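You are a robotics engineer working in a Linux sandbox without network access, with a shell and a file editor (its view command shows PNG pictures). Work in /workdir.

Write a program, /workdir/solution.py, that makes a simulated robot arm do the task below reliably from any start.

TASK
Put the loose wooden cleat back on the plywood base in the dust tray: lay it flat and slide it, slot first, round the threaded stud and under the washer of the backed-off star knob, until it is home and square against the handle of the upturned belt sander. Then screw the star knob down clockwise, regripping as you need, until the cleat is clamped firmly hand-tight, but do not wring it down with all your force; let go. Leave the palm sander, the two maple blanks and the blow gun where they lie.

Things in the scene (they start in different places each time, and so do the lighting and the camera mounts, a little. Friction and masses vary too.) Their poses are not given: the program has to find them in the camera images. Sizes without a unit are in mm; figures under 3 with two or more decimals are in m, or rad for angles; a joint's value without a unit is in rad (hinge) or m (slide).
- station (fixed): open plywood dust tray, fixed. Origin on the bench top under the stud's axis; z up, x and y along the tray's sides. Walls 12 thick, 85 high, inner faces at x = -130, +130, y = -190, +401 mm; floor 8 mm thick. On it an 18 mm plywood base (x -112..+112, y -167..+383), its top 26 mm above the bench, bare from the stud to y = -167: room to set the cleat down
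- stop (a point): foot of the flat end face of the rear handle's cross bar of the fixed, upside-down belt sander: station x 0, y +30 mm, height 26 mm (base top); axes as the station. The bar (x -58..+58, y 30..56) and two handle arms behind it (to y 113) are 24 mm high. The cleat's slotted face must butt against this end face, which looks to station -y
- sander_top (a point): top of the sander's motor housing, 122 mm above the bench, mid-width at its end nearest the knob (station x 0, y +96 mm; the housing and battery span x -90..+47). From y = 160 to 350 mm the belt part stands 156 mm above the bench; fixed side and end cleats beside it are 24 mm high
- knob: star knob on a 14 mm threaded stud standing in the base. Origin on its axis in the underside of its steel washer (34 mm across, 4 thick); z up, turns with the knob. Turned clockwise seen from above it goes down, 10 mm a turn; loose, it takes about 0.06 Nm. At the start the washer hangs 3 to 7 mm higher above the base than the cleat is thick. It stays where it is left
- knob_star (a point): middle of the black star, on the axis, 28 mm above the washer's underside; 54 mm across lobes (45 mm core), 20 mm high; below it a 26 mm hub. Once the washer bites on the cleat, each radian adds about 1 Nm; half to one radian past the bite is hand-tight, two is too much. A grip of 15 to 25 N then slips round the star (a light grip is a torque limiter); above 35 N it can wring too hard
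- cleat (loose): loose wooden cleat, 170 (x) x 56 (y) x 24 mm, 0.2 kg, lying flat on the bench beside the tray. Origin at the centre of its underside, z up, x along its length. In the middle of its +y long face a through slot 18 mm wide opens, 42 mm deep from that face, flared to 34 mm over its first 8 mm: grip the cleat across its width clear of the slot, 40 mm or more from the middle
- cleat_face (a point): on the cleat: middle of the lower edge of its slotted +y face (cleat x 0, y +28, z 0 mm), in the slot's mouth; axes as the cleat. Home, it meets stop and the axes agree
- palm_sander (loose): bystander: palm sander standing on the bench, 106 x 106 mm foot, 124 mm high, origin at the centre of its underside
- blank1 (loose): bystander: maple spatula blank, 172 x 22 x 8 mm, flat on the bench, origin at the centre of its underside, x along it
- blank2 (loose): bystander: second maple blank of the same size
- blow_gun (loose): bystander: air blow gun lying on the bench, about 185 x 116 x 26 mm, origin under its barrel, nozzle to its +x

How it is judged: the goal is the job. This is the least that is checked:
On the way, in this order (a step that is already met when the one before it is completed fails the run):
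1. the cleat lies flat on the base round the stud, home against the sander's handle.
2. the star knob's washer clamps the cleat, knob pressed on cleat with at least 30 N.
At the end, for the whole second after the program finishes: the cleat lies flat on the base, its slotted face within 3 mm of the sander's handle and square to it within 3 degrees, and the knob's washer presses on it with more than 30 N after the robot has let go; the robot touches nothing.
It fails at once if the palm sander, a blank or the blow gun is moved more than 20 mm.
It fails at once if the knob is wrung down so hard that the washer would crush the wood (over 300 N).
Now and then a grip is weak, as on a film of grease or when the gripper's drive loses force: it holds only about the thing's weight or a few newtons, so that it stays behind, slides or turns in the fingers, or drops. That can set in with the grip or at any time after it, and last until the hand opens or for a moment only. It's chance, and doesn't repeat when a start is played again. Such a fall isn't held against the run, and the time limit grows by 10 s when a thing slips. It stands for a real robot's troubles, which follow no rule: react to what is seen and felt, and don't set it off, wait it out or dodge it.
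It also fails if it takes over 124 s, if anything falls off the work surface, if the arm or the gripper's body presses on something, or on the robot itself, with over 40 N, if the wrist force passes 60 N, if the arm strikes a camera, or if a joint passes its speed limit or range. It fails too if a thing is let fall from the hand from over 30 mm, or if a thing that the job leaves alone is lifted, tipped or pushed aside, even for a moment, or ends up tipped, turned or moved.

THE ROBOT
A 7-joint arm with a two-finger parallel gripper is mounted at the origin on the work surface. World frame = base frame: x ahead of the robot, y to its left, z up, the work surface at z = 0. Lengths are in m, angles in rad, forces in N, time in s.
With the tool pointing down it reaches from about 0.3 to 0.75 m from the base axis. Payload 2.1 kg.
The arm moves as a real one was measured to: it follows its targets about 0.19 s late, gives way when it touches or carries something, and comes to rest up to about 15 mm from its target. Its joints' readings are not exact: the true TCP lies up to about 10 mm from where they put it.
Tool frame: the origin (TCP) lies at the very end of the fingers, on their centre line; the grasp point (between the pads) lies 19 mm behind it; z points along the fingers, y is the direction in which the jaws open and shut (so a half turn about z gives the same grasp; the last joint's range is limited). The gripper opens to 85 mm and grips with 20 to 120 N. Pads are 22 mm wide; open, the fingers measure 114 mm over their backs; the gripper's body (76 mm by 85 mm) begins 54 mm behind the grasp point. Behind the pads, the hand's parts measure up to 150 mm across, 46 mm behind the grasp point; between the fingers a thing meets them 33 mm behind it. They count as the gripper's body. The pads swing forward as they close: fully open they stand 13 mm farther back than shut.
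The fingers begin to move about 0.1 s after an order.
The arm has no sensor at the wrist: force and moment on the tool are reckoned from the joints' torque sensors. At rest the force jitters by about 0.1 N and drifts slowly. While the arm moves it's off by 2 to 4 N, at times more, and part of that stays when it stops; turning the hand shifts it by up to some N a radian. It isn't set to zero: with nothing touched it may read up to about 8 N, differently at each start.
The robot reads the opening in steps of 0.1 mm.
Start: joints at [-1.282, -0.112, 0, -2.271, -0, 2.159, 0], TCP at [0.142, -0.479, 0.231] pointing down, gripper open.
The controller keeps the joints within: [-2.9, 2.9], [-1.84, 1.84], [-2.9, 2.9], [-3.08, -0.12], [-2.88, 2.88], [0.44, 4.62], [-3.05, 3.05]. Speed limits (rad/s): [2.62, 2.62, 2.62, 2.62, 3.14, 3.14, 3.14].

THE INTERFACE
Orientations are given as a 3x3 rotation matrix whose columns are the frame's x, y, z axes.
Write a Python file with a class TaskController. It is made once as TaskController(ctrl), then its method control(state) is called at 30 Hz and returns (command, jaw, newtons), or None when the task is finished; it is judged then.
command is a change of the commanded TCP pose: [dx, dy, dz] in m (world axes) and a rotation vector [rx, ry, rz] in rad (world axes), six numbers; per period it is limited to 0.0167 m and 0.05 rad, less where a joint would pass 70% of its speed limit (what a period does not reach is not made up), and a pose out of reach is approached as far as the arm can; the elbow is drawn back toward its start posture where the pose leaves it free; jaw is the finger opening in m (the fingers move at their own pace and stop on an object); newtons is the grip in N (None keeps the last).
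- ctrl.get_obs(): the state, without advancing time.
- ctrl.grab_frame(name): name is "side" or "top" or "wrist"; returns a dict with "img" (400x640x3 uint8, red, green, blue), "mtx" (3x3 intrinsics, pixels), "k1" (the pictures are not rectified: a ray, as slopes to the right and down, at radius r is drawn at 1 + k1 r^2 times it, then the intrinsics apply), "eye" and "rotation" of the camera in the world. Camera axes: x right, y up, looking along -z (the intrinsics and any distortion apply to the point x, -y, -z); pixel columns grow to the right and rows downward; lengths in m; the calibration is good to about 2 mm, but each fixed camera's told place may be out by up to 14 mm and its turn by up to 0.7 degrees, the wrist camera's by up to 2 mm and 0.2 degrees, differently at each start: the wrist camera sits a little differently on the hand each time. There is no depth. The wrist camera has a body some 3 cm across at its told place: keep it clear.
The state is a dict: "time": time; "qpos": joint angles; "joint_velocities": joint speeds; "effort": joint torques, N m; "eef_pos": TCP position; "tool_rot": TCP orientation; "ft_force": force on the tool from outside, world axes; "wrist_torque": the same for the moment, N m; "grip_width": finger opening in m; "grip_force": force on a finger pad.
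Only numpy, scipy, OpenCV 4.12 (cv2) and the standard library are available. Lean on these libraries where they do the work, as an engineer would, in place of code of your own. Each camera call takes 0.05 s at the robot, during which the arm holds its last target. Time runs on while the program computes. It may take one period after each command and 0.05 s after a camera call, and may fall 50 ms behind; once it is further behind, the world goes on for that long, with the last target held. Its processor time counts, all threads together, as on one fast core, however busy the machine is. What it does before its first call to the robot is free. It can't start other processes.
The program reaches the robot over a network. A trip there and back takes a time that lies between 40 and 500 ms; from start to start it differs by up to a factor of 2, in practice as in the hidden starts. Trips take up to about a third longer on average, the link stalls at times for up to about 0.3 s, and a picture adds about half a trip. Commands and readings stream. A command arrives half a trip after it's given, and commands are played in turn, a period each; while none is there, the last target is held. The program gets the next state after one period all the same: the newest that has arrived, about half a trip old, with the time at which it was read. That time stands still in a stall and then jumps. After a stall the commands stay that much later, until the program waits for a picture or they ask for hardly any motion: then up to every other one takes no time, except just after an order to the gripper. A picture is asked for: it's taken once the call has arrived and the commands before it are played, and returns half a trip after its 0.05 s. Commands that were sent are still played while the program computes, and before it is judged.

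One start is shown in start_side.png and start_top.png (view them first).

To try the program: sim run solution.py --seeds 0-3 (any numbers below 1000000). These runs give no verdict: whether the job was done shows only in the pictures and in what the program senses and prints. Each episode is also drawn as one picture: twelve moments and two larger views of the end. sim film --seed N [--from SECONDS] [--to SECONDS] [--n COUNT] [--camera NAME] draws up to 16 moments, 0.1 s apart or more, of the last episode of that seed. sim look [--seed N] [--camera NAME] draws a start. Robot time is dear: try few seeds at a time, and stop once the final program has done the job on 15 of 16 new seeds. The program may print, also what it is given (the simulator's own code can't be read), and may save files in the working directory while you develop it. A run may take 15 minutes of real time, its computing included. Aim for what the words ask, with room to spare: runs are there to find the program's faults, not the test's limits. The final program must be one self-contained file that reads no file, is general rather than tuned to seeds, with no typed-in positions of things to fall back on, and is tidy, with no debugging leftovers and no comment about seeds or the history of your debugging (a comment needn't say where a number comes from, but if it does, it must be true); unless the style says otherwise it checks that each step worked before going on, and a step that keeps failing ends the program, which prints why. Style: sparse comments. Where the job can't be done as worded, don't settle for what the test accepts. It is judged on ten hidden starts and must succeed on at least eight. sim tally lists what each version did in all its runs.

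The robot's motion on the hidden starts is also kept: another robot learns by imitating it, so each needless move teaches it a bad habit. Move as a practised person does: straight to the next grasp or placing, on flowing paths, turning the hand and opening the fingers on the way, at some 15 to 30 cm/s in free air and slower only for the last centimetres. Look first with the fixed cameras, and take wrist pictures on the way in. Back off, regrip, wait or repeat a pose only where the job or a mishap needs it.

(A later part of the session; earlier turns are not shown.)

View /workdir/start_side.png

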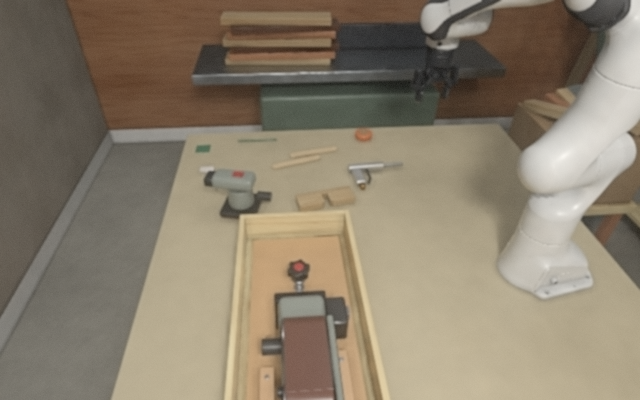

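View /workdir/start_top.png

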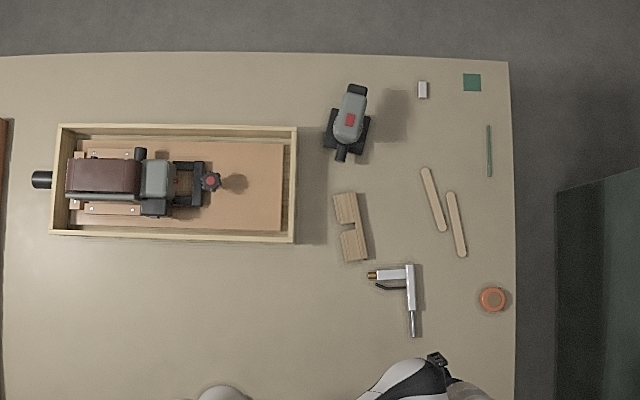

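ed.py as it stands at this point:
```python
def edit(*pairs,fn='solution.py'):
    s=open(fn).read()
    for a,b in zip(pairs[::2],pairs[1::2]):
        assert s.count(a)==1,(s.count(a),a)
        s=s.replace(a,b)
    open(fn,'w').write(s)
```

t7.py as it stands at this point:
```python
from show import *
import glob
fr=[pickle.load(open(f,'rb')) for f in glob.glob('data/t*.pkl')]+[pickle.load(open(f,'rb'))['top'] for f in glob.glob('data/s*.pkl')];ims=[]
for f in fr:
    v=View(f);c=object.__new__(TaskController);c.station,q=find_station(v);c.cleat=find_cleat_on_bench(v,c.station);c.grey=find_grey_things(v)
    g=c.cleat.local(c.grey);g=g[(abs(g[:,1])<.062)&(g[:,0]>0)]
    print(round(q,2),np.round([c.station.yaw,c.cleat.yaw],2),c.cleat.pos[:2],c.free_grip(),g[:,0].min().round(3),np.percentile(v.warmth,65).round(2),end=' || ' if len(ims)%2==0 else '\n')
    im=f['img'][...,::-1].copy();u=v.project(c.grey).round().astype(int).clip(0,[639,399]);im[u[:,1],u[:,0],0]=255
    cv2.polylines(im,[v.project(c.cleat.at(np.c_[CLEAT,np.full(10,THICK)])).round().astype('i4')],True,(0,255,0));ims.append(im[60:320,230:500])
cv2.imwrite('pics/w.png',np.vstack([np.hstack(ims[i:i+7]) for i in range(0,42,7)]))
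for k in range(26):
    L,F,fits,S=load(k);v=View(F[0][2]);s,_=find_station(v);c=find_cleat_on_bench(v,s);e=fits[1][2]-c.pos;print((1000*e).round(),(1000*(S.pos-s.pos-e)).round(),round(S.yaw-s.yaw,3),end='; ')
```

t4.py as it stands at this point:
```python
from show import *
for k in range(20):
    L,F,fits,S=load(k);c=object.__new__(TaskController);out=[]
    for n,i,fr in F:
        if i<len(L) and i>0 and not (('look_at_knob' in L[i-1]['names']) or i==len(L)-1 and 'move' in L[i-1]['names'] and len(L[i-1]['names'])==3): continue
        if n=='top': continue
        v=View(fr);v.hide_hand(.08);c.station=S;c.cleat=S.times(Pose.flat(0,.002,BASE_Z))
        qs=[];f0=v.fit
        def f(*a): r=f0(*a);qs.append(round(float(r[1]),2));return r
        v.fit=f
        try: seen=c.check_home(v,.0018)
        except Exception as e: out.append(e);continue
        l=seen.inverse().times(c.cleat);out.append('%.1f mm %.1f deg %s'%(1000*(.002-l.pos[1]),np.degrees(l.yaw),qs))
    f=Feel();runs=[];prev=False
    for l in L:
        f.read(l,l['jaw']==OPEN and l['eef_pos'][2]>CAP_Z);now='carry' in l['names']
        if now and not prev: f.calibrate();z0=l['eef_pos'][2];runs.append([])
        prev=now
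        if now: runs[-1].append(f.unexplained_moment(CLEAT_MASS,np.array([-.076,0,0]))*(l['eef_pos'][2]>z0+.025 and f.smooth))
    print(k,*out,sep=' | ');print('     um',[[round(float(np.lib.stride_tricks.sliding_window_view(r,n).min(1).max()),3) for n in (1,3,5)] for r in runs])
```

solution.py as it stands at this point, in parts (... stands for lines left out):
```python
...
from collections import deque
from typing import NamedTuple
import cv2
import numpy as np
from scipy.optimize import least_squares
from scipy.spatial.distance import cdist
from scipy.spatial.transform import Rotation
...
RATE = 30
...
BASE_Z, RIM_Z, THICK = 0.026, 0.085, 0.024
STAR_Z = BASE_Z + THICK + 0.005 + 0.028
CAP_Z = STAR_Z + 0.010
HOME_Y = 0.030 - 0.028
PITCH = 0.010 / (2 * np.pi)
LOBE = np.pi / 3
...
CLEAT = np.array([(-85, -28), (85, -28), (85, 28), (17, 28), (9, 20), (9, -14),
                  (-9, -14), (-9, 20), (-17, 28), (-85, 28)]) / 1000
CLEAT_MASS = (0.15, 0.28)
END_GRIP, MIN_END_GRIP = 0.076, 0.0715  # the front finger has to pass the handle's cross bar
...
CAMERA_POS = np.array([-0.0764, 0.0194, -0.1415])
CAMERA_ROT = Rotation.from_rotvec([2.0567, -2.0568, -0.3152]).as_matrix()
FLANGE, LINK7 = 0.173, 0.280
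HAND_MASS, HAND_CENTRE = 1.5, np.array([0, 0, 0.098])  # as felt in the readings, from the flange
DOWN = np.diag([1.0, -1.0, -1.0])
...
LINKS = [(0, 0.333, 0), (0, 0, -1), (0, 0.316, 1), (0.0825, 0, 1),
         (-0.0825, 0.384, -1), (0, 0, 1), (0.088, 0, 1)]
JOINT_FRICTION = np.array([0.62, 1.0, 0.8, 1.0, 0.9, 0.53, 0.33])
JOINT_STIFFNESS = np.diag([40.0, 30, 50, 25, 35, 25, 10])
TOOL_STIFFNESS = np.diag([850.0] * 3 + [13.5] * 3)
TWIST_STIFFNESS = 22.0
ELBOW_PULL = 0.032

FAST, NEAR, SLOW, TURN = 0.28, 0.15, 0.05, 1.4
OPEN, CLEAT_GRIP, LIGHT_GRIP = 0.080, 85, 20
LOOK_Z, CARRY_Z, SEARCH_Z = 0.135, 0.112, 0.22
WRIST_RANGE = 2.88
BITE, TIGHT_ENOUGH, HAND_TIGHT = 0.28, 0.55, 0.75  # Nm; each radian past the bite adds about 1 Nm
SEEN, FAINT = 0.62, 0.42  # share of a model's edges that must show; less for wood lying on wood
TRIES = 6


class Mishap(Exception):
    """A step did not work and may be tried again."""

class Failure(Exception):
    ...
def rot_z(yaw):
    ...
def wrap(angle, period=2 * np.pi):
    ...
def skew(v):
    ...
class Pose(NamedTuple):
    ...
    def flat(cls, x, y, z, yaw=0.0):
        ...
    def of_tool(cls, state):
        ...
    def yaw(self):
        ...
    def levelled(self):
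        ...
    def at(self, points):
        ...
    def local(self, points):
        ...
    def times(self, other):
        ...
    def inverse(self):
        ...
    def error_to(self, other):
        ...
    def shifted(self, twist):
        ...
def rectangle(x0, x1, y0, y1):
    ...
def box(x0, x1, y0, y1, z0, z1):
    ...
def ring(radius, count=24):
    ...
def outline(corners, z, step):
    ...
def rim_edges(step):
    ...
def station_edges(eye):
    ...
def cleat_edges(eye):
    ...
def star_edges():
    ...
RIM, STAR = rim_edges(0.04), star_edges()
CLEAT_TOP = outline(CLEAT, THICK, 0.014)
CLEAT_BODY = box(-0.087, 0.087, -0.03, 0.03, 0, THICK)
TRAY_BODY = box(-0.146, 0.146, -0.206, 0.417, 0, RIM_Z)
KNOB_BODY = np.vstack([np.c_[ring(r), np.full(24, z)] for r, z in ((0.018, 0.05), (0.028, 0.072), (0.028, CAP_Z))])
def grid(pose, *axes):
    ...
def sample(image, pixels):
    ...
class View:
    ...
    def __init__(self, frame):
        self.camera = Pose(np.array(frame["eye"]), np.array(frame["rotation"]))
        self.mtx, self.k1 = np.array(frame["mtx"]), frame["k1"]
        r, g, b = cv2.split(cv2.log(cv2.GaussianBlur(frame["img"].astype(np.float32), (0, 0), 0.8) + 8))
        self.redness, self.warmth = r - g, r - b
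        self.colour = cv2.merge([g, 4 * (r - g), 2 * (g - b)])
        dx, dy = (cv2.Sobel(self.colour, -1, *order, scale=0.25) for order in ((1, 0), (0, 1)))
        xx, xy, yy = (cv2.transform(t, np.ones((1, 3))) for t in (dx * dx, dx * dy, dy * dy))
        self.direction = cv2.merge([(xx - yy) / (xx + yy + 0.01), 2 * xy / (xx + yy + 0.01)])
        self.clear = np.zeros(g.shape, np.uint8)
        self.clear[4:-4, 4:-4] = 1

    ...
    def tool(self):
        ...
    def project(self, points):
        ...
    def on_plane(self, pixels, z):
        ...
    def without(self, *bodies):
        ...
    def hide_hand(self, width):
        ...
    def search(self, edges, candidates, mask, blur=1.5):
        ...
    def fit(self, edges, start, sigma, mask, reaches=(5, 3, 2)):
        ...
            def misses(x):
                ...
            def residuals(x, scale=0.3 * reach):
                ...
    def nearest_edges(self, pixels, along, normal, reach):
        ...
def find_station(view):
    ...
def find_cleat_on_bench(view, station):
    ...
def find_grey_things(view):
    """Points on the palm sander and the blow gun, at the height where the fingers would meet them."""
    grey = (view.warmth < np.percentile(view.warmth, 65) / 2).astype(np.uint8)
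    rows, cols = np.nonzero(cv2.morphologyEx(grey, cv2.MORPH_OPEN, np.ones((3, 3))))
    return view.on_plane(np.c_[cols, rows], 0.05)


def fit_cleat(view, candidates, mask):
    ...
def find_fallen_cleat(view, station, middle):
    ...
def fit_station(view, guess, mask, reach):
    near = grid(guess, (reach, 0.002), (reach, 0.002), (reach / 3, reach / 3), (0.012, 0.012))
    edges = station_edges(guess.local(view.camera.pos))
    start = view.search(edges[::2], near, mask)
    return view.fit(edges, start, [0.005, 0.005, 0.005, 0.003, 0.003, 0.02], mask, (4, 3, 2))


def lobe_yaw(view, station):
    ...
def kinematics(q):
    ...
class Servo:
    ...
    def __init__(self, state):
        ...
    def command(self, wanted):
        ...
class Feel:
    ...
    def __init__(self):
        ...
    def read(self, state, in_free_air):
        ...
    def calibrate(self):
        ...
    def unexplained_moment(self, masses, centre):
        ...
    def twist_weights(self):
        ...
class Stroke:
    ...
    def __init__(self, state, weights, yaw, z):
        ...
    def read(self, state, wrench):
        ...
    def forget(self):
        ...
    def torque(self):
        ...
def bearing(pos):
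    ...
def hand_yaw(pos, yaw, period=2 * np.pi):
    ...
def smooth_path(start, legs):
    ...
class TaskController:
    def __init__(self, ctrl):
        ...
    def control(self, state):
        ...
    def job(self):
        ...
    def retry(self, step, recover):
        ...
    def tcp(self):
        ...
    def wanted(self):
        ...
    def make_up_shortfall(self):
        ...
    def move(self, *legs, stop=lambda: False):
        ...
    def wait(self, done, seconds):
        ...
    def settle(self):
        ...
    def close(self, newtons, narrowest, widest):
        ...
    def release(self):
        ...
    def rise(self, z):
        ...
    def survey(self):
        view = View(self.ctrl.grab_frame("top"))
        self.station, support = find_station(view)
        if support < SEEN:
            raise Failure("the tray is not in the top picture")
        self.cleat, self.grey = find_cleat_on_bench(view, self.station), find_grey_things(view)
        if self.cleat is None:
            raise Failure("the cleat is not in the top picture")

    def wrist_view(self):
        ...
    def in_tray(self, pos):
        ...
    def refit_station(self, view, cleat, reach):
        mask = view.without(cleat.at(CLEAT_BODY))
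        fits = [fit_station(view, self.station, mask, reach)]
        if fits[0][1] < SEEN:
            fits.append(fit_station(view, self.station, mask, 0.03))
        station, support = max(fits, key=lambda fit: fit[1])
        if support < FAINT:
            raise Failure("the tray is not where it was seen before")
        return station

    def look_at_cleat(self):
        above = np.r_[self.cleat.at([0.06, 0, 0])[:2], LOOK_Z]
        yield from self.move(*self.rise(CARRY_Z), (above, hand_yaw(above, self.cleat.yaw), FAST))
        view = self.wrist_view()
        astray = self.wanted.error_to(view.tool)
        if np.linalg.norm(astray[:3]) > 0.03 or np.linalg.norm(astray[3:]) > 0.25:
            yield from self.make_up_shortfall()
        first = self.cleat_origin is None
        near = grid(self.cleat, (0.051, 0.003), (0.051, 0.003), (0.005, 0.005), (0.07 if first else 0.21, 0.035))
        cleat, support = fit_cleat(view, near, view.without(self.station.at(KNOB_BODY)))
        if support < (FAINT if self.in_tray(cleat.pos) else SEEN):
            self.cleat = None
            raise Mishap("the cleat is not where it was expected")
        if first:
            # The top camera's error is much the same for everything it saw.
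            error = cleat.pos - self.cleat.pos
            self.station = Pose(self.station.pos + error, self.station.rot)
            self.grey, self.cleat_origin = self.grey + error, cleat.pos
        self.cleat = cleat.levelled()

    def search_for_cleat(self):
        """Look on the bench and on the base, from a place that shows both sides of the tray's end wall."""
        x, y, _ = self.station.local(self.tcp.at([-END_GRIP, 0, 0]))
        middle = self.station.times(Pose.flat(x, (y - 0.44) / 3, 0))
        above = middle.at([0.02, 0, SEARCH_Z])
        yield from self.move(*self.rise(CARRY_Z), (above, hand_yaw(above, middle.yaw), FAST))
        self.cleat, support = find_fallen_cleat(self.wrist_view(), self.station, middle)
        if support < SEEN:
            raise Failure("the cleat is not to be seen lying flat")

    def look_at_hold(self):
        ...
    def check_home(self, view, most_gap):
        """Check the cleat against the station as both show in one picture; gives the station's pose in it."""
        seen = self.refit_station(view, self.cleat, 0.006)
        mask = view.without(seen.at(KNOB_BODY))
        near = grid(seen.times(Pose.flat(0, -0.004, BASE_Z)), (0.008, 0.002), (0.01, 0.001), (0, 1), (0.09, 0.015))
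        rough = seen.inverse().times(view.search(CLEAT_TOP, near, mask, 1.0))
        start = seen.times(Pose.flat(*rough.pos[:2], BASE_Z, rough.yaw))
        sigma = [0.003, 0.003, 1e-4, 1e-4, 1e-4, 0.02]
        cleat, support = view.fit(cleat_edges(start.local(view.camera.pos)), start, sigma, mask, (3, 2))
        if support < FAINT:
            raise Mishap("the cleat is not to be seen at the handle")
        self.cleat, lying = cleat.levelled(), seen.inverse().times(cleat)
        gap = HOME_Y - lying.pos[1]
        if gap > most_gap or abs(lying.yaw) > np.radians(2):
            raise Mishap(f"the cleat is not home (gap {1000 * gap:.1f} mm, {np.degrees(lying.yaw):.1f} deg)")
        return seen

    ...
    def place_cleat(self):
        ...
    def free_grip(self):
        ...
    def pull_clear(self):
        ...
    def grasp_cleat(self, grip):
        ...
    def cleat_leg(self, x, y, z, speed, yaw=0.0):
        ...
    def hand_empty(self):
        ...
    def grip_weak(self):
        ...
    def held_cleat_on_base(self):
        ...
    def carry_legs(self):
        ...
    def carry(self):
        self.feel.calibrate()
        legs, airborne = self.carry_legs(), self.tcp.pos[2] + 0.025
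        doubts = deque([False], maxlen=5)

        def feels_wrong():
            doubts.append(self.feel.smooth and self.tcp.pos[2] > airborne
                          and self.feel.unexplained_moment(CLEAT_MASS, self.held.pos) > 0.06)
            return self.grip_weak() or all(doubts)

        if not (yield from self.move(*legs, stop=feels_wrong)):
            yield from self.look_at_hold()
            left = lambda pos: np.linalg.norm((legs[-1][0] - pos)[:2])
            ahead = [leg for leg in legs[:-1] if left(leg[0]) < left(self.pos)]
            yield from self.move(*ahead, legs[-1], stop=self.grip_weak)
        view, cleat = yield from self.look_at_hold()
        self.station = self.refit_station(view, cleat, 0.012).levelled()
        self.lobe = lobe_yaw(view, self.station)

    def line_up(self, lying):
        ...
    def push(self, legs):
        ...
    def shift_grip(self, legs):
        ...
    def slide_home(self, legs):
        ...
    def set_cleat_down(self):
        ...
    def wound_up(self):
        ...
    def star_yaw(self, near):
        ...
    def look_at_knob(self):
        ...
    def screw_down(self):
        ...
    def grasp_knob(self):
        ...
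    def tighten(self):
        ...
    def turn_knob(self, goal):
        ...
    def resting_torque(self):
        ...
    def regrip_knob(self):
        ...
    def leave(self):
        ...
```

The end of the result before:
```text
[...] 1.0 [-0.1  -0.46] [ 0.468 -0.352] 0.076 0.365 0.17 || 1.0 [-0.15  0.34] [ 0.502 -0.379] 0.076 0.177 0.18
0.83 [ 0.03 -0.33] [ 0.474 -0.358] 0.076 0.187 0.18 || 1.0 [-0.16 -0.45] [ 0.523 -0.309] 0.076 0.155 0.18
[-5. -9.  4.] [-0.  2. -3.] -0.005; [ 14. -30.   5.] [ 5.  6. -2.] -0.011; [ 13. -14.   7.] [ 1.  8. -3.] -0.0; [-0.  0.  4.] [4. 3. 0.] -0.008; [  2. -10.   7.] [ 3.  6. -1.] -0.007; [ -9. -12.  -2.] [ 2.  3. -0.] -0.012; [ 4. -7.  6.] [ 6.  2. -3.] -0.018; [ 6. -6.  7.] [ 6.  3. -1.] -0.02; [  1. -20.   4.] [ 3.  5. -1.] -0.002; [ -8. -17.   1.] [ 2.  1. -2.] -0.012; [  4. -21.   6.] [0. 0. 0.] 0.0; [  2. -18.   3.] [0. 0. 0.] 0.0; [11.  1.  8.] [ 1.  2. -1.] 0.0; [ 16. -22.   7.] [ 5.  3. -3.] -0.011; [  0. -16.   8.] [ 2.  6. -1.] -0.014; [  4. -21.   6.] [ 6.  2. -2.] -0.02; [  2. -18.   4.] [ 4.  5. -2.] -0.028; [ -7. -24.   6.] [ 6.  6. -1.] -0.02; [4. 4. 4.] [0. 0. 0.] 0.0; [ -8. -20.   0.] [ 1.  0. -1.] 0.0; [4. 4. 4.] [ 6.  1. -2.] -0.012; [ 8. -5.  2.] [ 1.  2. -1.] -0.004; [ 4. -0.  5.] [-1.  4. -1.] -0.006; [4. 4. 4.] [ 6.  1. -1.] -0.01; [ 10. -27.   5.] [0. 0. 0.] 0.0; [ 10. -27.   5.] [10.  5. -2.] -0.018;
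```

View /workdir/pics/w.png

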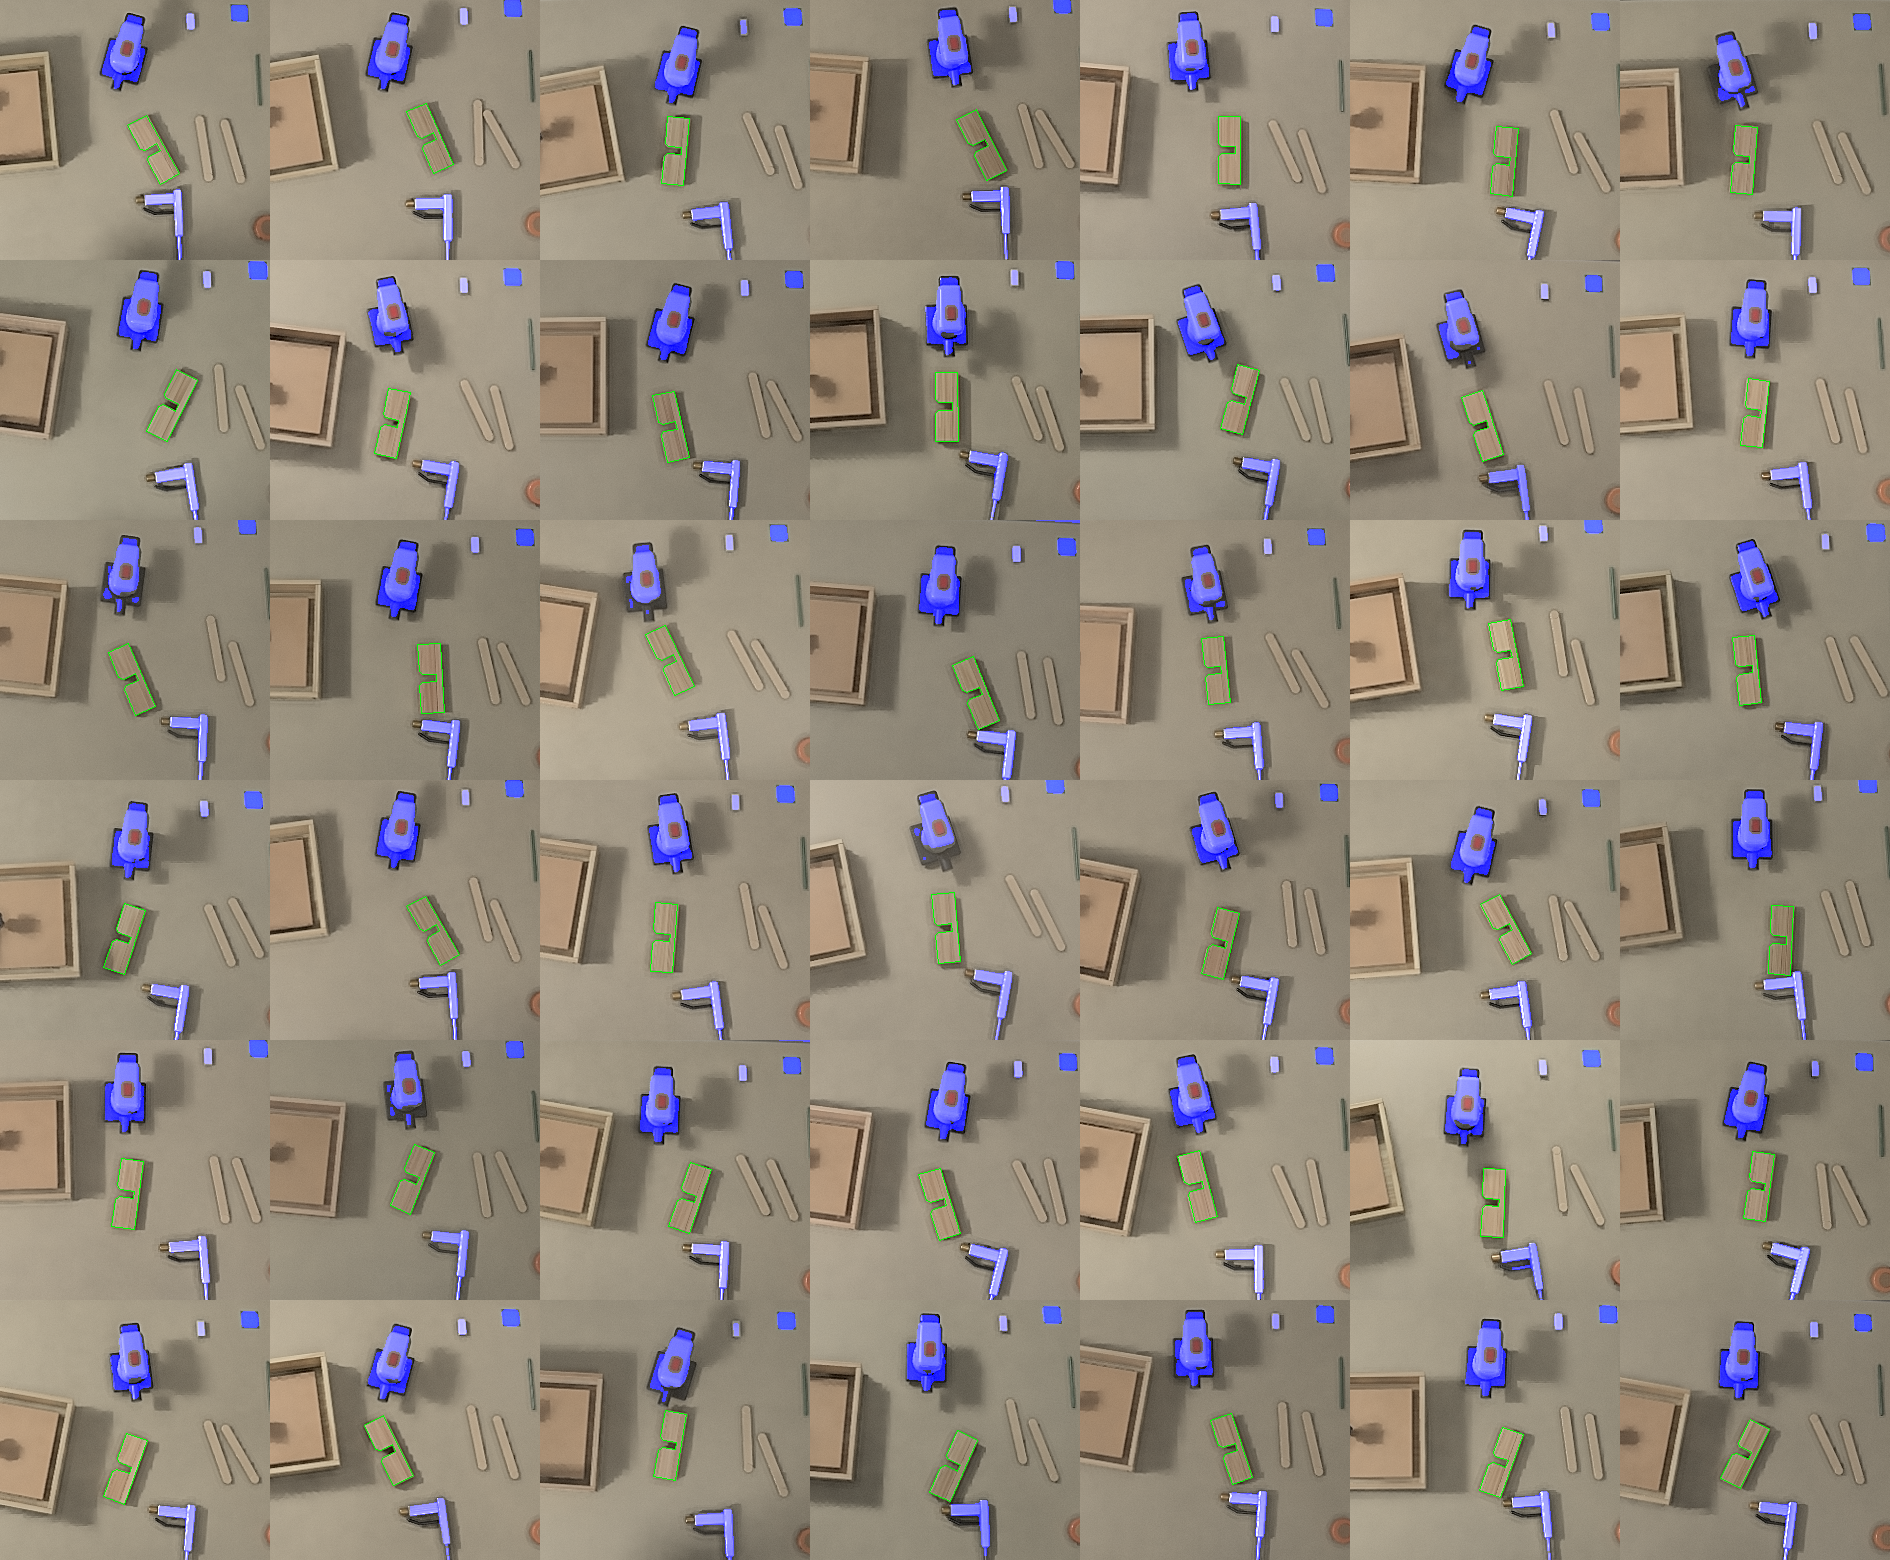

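```bash
cd /workdir; python3 - <<'E'
from ed import edit
edit('self.redness, self.warmth = r - g, r - b','self.light, self.redness, self.warmth = g, r - g, r - b',
'''    grey = (view.warmth < np.percentile(view.warmth, 65) / 2).astype(np.uint8)
    rows, cols = np.nonzero(cv2.morphologyEx(grey, cv2.MORPH_OPEN, np.ones((3, 3))))''',
'''    warmth, light = (np.percentile(image, 65) for image in (view.warmth, view.light))
    grey = (view.warmth < 0.5 * warmth) | ((view.warmth < warmth) & (view.light < light - 0.55))
    rows, cols = np.nonzero(cv2.morphologyEx(grey.astype(np.uint8), cv2.MORPH_OPEN, np.ones((3, 3))))''',
'(reach / 3, reach / 3), (0.012, 0.012))','(reach / 4, reach / 4), (2 * reach, 0.012))',
'self.refit_station(view, cleat, 0.012)','self.refit_station(view, cleat, 0.018)',
'''        self.cleat = cleat.levelled()

    def search''','''        if self.in_tray(cleat.pos):
            self.station = self.refit_station(view, cleat, 0.018).levelled()
        self.cleat = cleat.levelled()

    def search''',
'''        if support < SEEN:
            raise Failure("the tray is not in''','''        if support < FAINT:
            raise Failure("the tray is not in''',
'less for wood lying on wood','less where they are faint')
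E
python3 t7.py | head -21 | awk -F'\\|\\|' '{print $1; print $2}' | awk '{print $(NF-2),$(NF-1)}' | sort | head -6; python3 t4.py | grep -v um | cut -c1-110
```

View /workdir/pics/w.png

```text
0.062 0.096
0.076 0.106
0.076 0.107
0.076 0.114
0.076 0.116
0.076 0.117
0 | 1.5 mm -1.6 deg [1.0, 0.94] | 1.5 mm -1.6 deg [1.0, 0.93]
1 | -0.1 mm -0.6 deg [0.84, 0.98] | -1.7 mm -0.8 deg [0.78, 0.89]
2 | -1.0 mm 0.3 deg [0.98, 0.89] | 0.1 mm 0.3 deg [0.98, 0.91]
3 | -0.1 mm 0.2 deg [0.95, 1.0] | -0.1 mm -0.0 deg [0.98, 1.0]
4 | -0.4 mm 0.4 deg [0.99, 0.94] | -0.1 mm 0.0 deg [0.97, 0.89]
5 | -0.3 mm 0.1 deg [0.98, 0.91] | 0.0 mm -0.0 deg [1.0, 0.72]
6 | -1.5 mm 0.2 deg [0.98, 0.95] | 0.2 mm 0.0 deg [0.96, 0.86]
7 | -0.4 mm 0.2 deg [0.99, 1.0] | -0.0 mm 0.1 deg [0.98, 1.0]
8 | -0.8 mm 0.2 deg [0.92, 1.0] | -0.7 mm 0.3 deg [0.99, 0.98]
9 | -0.3 mm 0.2 deg [0.99, 0.94] | 0.5 mm 0.1 deg [0.97, 0.94]
10
11
12 | -0.4 mm 0.2 deg [0.99, 0.9] | -0.2 mm 0.1 deg [0.9, 0.89]
13 | -0.7 mm 1.4 deg [0.99, 1.0] | 1.0 mm 1.1 deg [0.99, 0.91]
14 | -1.3 mm 0.1 deg [0.97, 0.83] | -0.4 mm -0.0 deg [0.97, 0.95] | -0.6 mm 0.3 deg [0.97, 0.99]
15 | -0.4 mm 0.3 deg [0.99, 0.83] | 0.2 mm 0.1 deg [0.96, 0.78]
16 | -0.5 mm -0.2 deg [1.0, 0.84] | -1.3 mm -0.5 deg [0.93, 0.65]
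17 | -0.6 mm 0.0 deg [0.97, 0.86] | -0.2 mm -0.1 deg [0.95, 0.47]
18
19 | -0.1 mm 0.8 deg [1.0, 0.98] | 0.8 mm 0.6 deg [0.99, 0.86]
```

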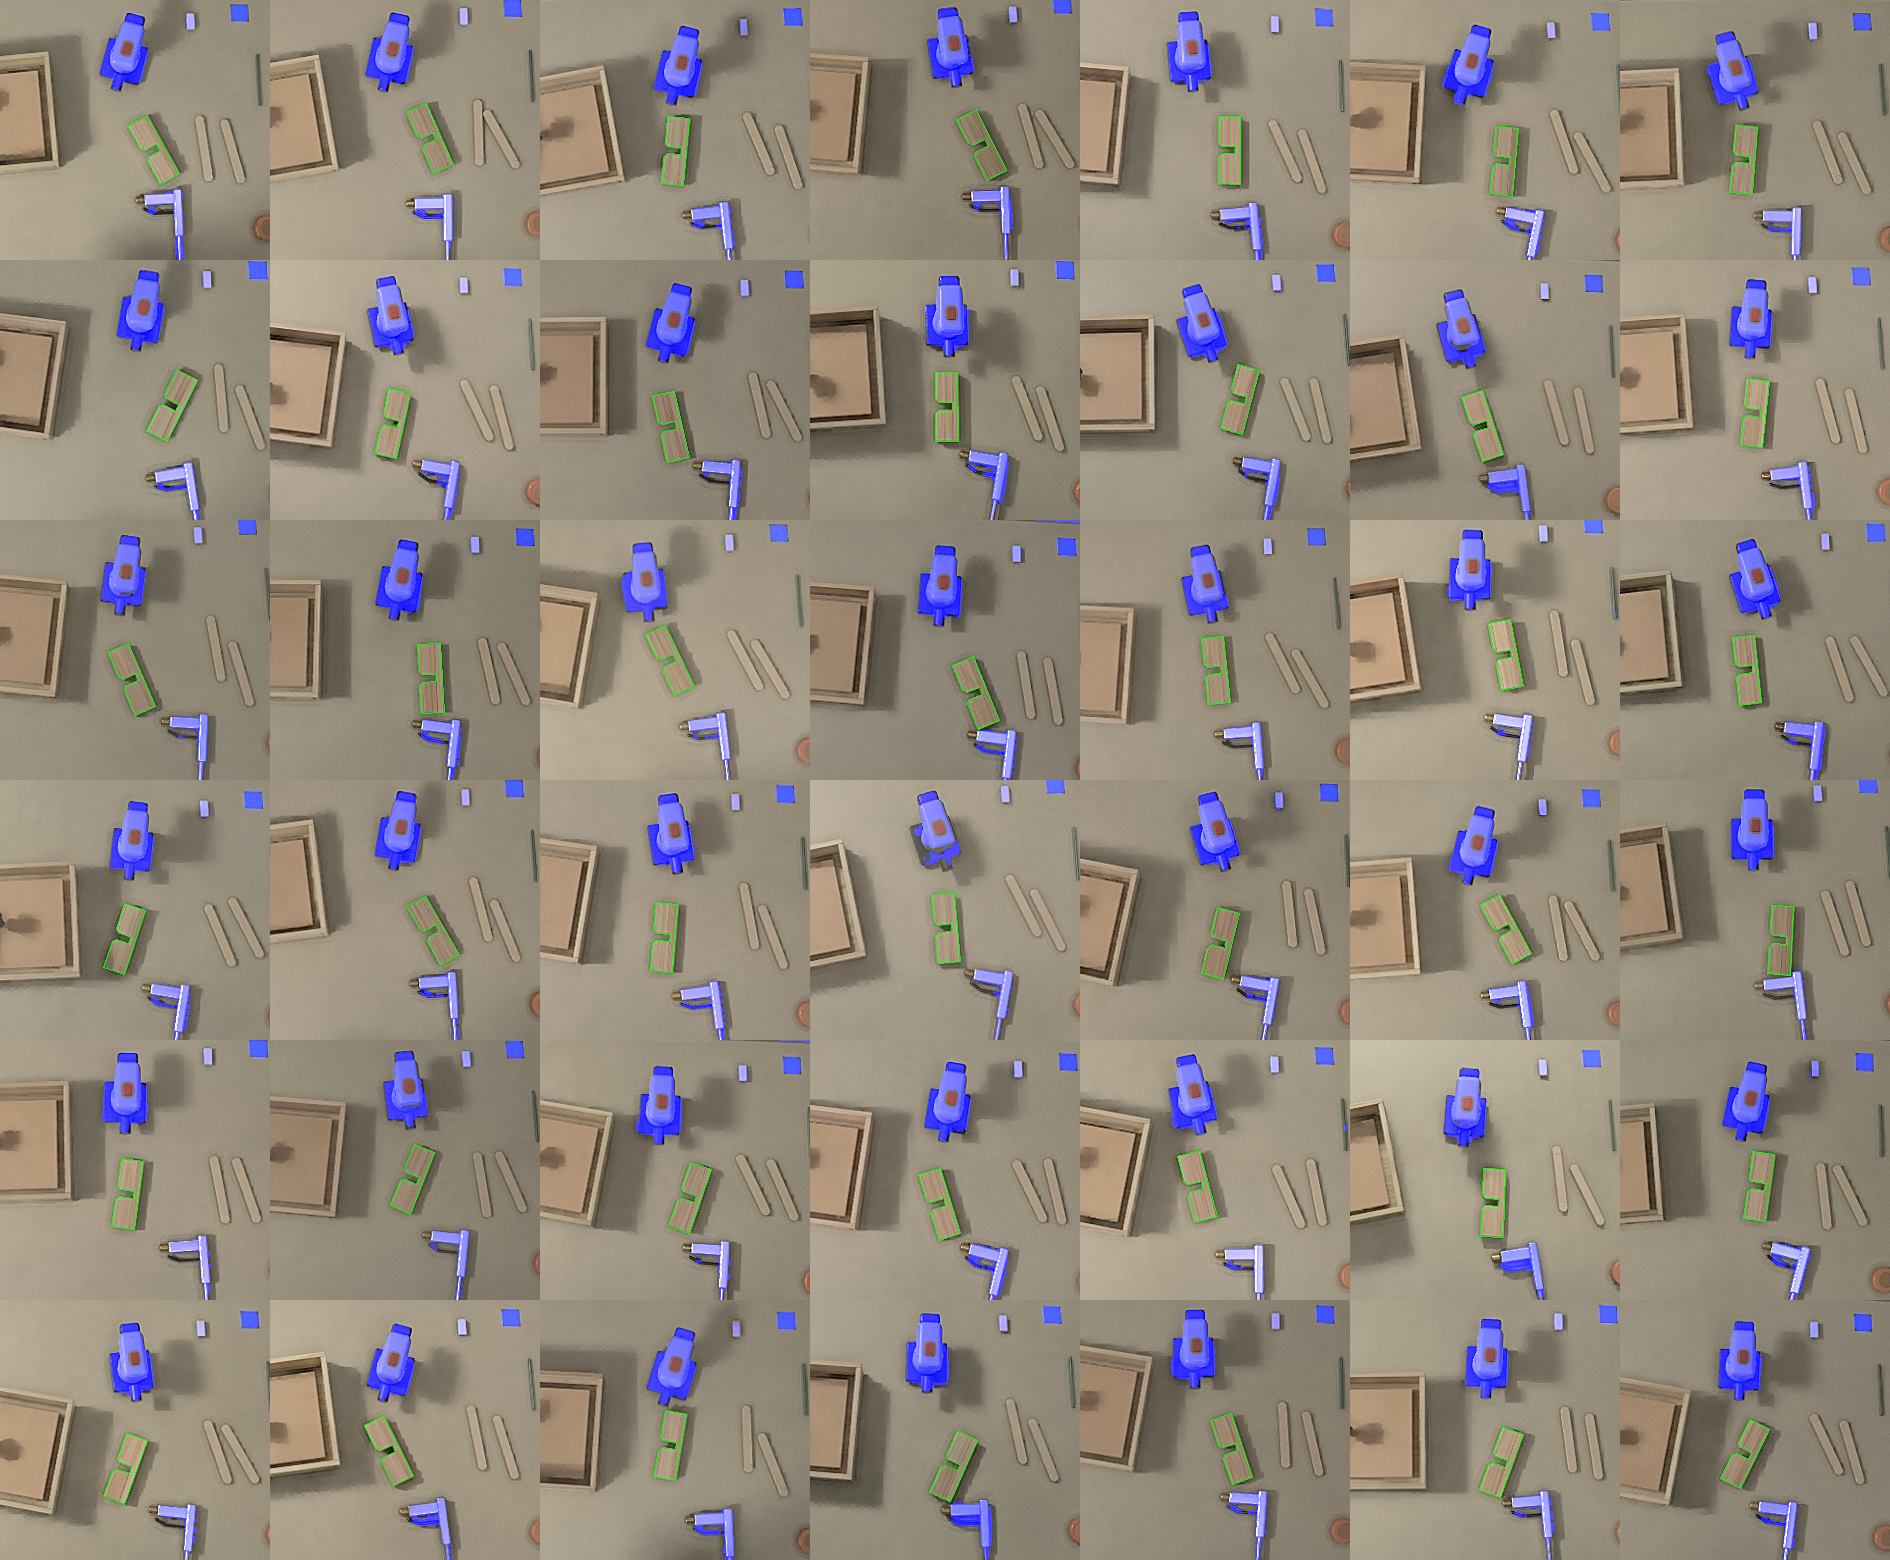

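```bash
cd /workdir; sim run solution.py --seeds 200-205 | grep -v -e printed
```

```text
seed 200: ran (27.8 s, 0.16 s of it while the program computed)
  peaks (forces smoothed over 0.04 s; joint_speed as a share of its limit): {'wrist_N': 10.08, 'joint_speed': 0.44}
    Knob turned 4.83 rad to 1.00 Nm (0.97 Nm on letting go)
    Done: cleat clamped, gap 1.2 mm, -0.0 deg
seed 201: ran (23.36 s, 0.17 s of it while the program computed)
  peaks (forces smoothed over 0.04 s; joint_speed as a share of its limit): {'wrist_N': 11.01, 'joint_speed': 0.44}
    Knob turned 2.71 rad to 0.96 Nm (0.87 Nm on letting go)
    Done: cleat clamped, gap 0.4 mm, -0.1 deg
seed 202: ran (23.06 s, 0.14 s of it while the program computed)
  peaks (forces smoothed over 0.04 s; joint_speed as a share of its limit): {'wrist_N': 9.67, 'joint_speed': 0.45}
    Knob turned 3.46 rad to 0.80 Nm (0.70 Nm on letting go)
    Done: cleat clamped, gap 0.2 mm, 0.0 deg
seed 203: ran (24.56 s, 0.2 s of it while the program computed)
  peaks (forces smoothed over 0.04 s; joint_speed as a share of its limit): {'wrist_N': 10.57, 'joint_speed': 0.44}
    Knob turned 3.13 rad to 0.82 Nm (0.71 Nm on letting go)
    Done: cleat clamped, gap -1.8 mm, 0.2 deg
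seed 204: ran (26.3 s, 0.05 s of it while the program computed)
  peaks (forces smoothed over 0.04 s; joint_speed as a share of its limit): {'wrist_N': 9.58, 'joint_speed': 0.44}
    Knob turned 3.43 rad to 1.00 Nm (1.11 Nm on letting go)
    Done: cleat clamped, gap 0.3 mm, 0.1 deg
seed 205: ran (32.11 s, 0.17 s of it while the program computed)
  peaks (forces smoothed over 0.04 s; joint_speed as a share of its limit): {'wrist_N': 9.65, 'joint_speed': 0.44}
    7.8 s: the cleat has slipped in the fingers
    Knob turned 3.98 rad to 0.83 Nm (0.97 Nm on letting go)
    Done: cleat clamped, gap 0.7 mm, -0.2 deg
seed 200 drawn, picture: /workdir/pics/film_76_200.png
seed 201 drawn, picture: /workdir/pics/film_76_201.png
seed 202 drawn, picture: /workdir/pics/film_76_202.png
seed 203 drawn, picture: /workdir/pics/film_76_203.png
seed 204 drawn, picture: /workdir/pics/film_76_204.png
seed 205 drawn, picture: /workdir/pics/film_76_205.png
6 run
```

```bash
cd /workdir; md5sum solution.py; sim film --seed 205 --from 4.5 --to 10.5 --n 16 --camera wrist; sim tally solution.py | tail -3
```

View /workdir/pics/film_76_205.png

```text
f2f27ec1d242b026aa1a2bd29de19d61  solution.py
picture: /workdir/pics/part_3_205.png
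version 23, inj.py: 1 runs, on seeds 24; peak wrist force 14 N, highest fall 20 mm, largest shift of a thing to be left alone 0 mm
version 24, grab2.py: 30 runs, on seeds 100-129; peak wrist force 0 N, highest fall 0 mm, largest shift of a thing to be left alone 0 mm
version 25, solution.py as it stands: 6 runs, on seeds 200-205; peak wrist force 11 N, highest fall 1 mm, largest shift of a thing to be left alone 0 mm
```

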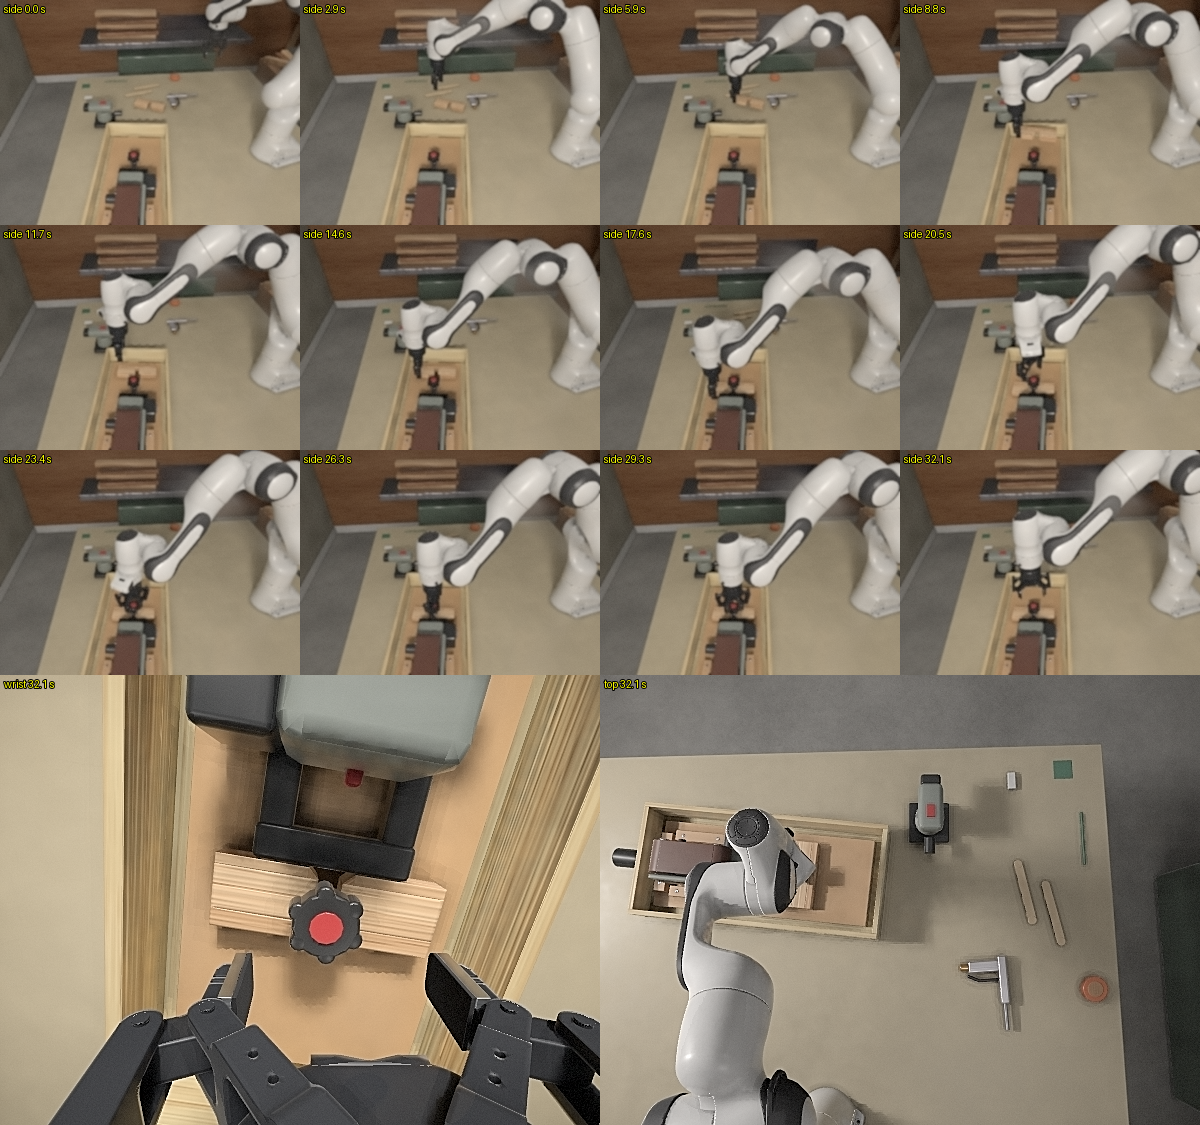

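View /workdir/pics/part_3_205.png

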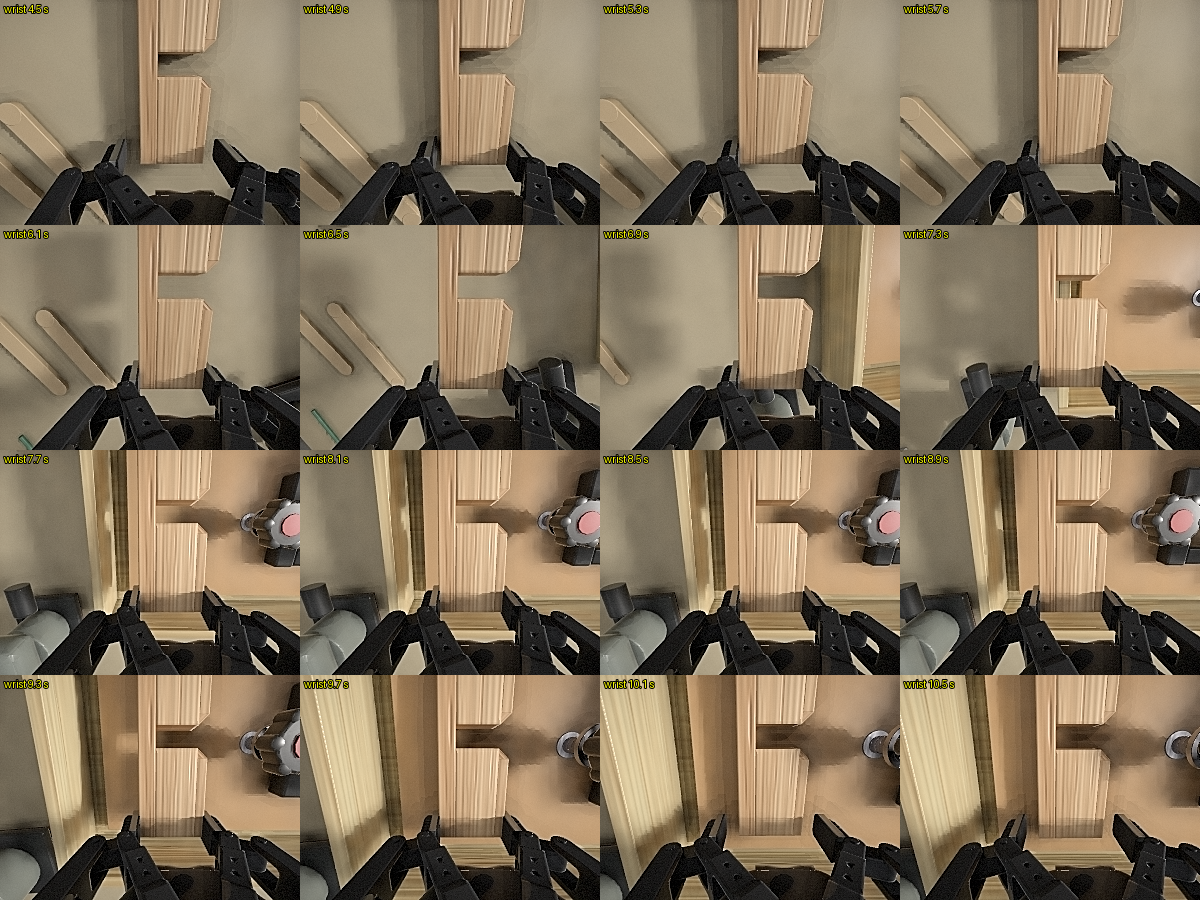

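```bash
cd /workdir; sim run solution.py --seeds 206-210 | grep -v -e printed;  sim run solution.py --seeds 211-215 | grep -v -e printed; sim tally solution.py | tail -1
```

```text
seed 206: ran (24.97 s, 0.24 s of it while the program computed)
  peaks (forces smoothed over 0.04 s; joint_speed as a share of its limit): {'wrist_N': 10.7, 'joint_speed': 0.44}
    Knob turned 3.26 rad to 0.82 Nm (0.81 Nm on letting go)
    Done: cleat clamped, gap -0.0 mm, 0.3 deg
seed 207: ran (24.25 s, 0.25 s of it while the program computed)
  peaks (forces smoothed over 0.04 s; joint_speed as a share of its limit): {'wrist_N': 10.97, 'joint_speed': 0.45}
    Knob turned 3.34 rad to 1.10 Nm (1.05 Nm on letting go)
    Done: cleat clamped, gap -0.7 mm, 0.2 deg
seed 208: ran (28.87 s, 0.21 s of it while the program computed)
  peaks (forces smoothed over 0.04 s; joint_speed as a share of its limit): {'wrist_N': 12.3, 'joint_speed': 0.44}
    Knob turned 4.24 rad to 0.91 Nm (0.97 Nm on letting go)
    Done: cleat clamped, gap 0.2 mm, -0.1 deg
seed 209: ran (26.67 s, 0.38 s of it while the program computed)
  peaks (forces smoothed over 0.04 s; joint_speed as a share of its limit): {'wrist_N': 11.35, 'joint_speed': 0.44}
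    Knob turned 4.48 rad to 0.73 Nm (0.70 Nm on letting go)
    Done: cleat clamped, gap -1.2 mm, 0.0 deg
seed 210: ran (1.63 s)
  peaks (forces smoothed over 0.04 s; joint_speed as a share of its limit): {'wrist_N': 0.06, 'joint_speed': 0.0}
    Stopped: the cleat is not in the top picture
seed 206 drawn, picture: /workdir/pics/film_81_206.png
seed 207 drawn, picture: /workdir/pics/film_81_207.png
seed 208 drawn, picture: /workdir/pics/film_81_208.png
seed 209 drawn, picture: /workdir/pics/film_81_209.png
5 run
seed 211: ran (27.47 s, 0.11 s of it while the program computed)
  peaks (forces smoothed over 0.04 s; joint_speed as a share of its limit): {'wrist_N': 11.35, 'joint_speed': 0.45}
    Knob turned 4.56 rad to 0.85 Nm (0.61 Nm on letting go)
    Done: cleat clamped, gap 1.3 mm, -0.3 deg
seed 212: ran (30.04 s, 0.63 s of it while the program computed)
  peaks (forces smoothed over 0.04 s; joint_speed as a share of its limit): {'wrist_N': 11.05, 'joint_speed': 0.45}
    Knob turned 4.41 rad to 1.08 Nm (0.86 Nm on letting go)
    Done: cleat clamped, gap 1.4 mm, 0.3 deg
seed 213: ran (24.46 s, 0.26 s of it while the program computed)
  peaks (forces smoothed over 0.04 s; joint_speed as a share of its limit): {'wrist_N': 11.22, 'joint_speed': 0.44}
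    Knob turned 4.24 rad to 0.92 Nm (0.91 Nm on letting go)
    Done: cleat clamped, gap 0.7 mm, -0.1 deg
seed 214: ran (26.3 s, 0.33 s of it while the program computed)
  peaks (forces smoothed over 0.04 s; joint_speed as a share of its limit): {'wrist_N': 9.3, 'joint_speed': 0.45}
    Knob turned 3.85 rad to 0.91 Nm (0.88 Nm on letting go)
    Done: cleat clamped, gap 0.3 mm, -0.3 deg
seed 215: ran (23.29 s, 0.22 s of it while the program computed)
  peaks (forces smoothed over 0.04 s; joint_speed as a share of its limit): {'wrist_N': 10.01, 'joint_speed': 0.44}
    Knob turned 2.71 rad to 0.93 Nm (0.83 Nm on letting go)
    Done: cleat clamped, gap -1.8 mm, 0.8 deg
seed 211 drawn, picture: /workdir/pics/film_86_211.png
seed 212 drawn, picture: /workdir/pics/film_86_212.png
seed 213 drawn, picture: /workdir/pics/film_86_213.png
seed 214 drawn, picture: /workdir/pics/film_86_214.png
seed 215 drawn, picture: /workdir/pics/film_86_215.png
5 run
version 25, solution.py as it stands: 16 runs, on seeds 200-215; peak wrist force 12 N, highest fall 1 mm, largest shift of a thing to be left alone 0 mm
```

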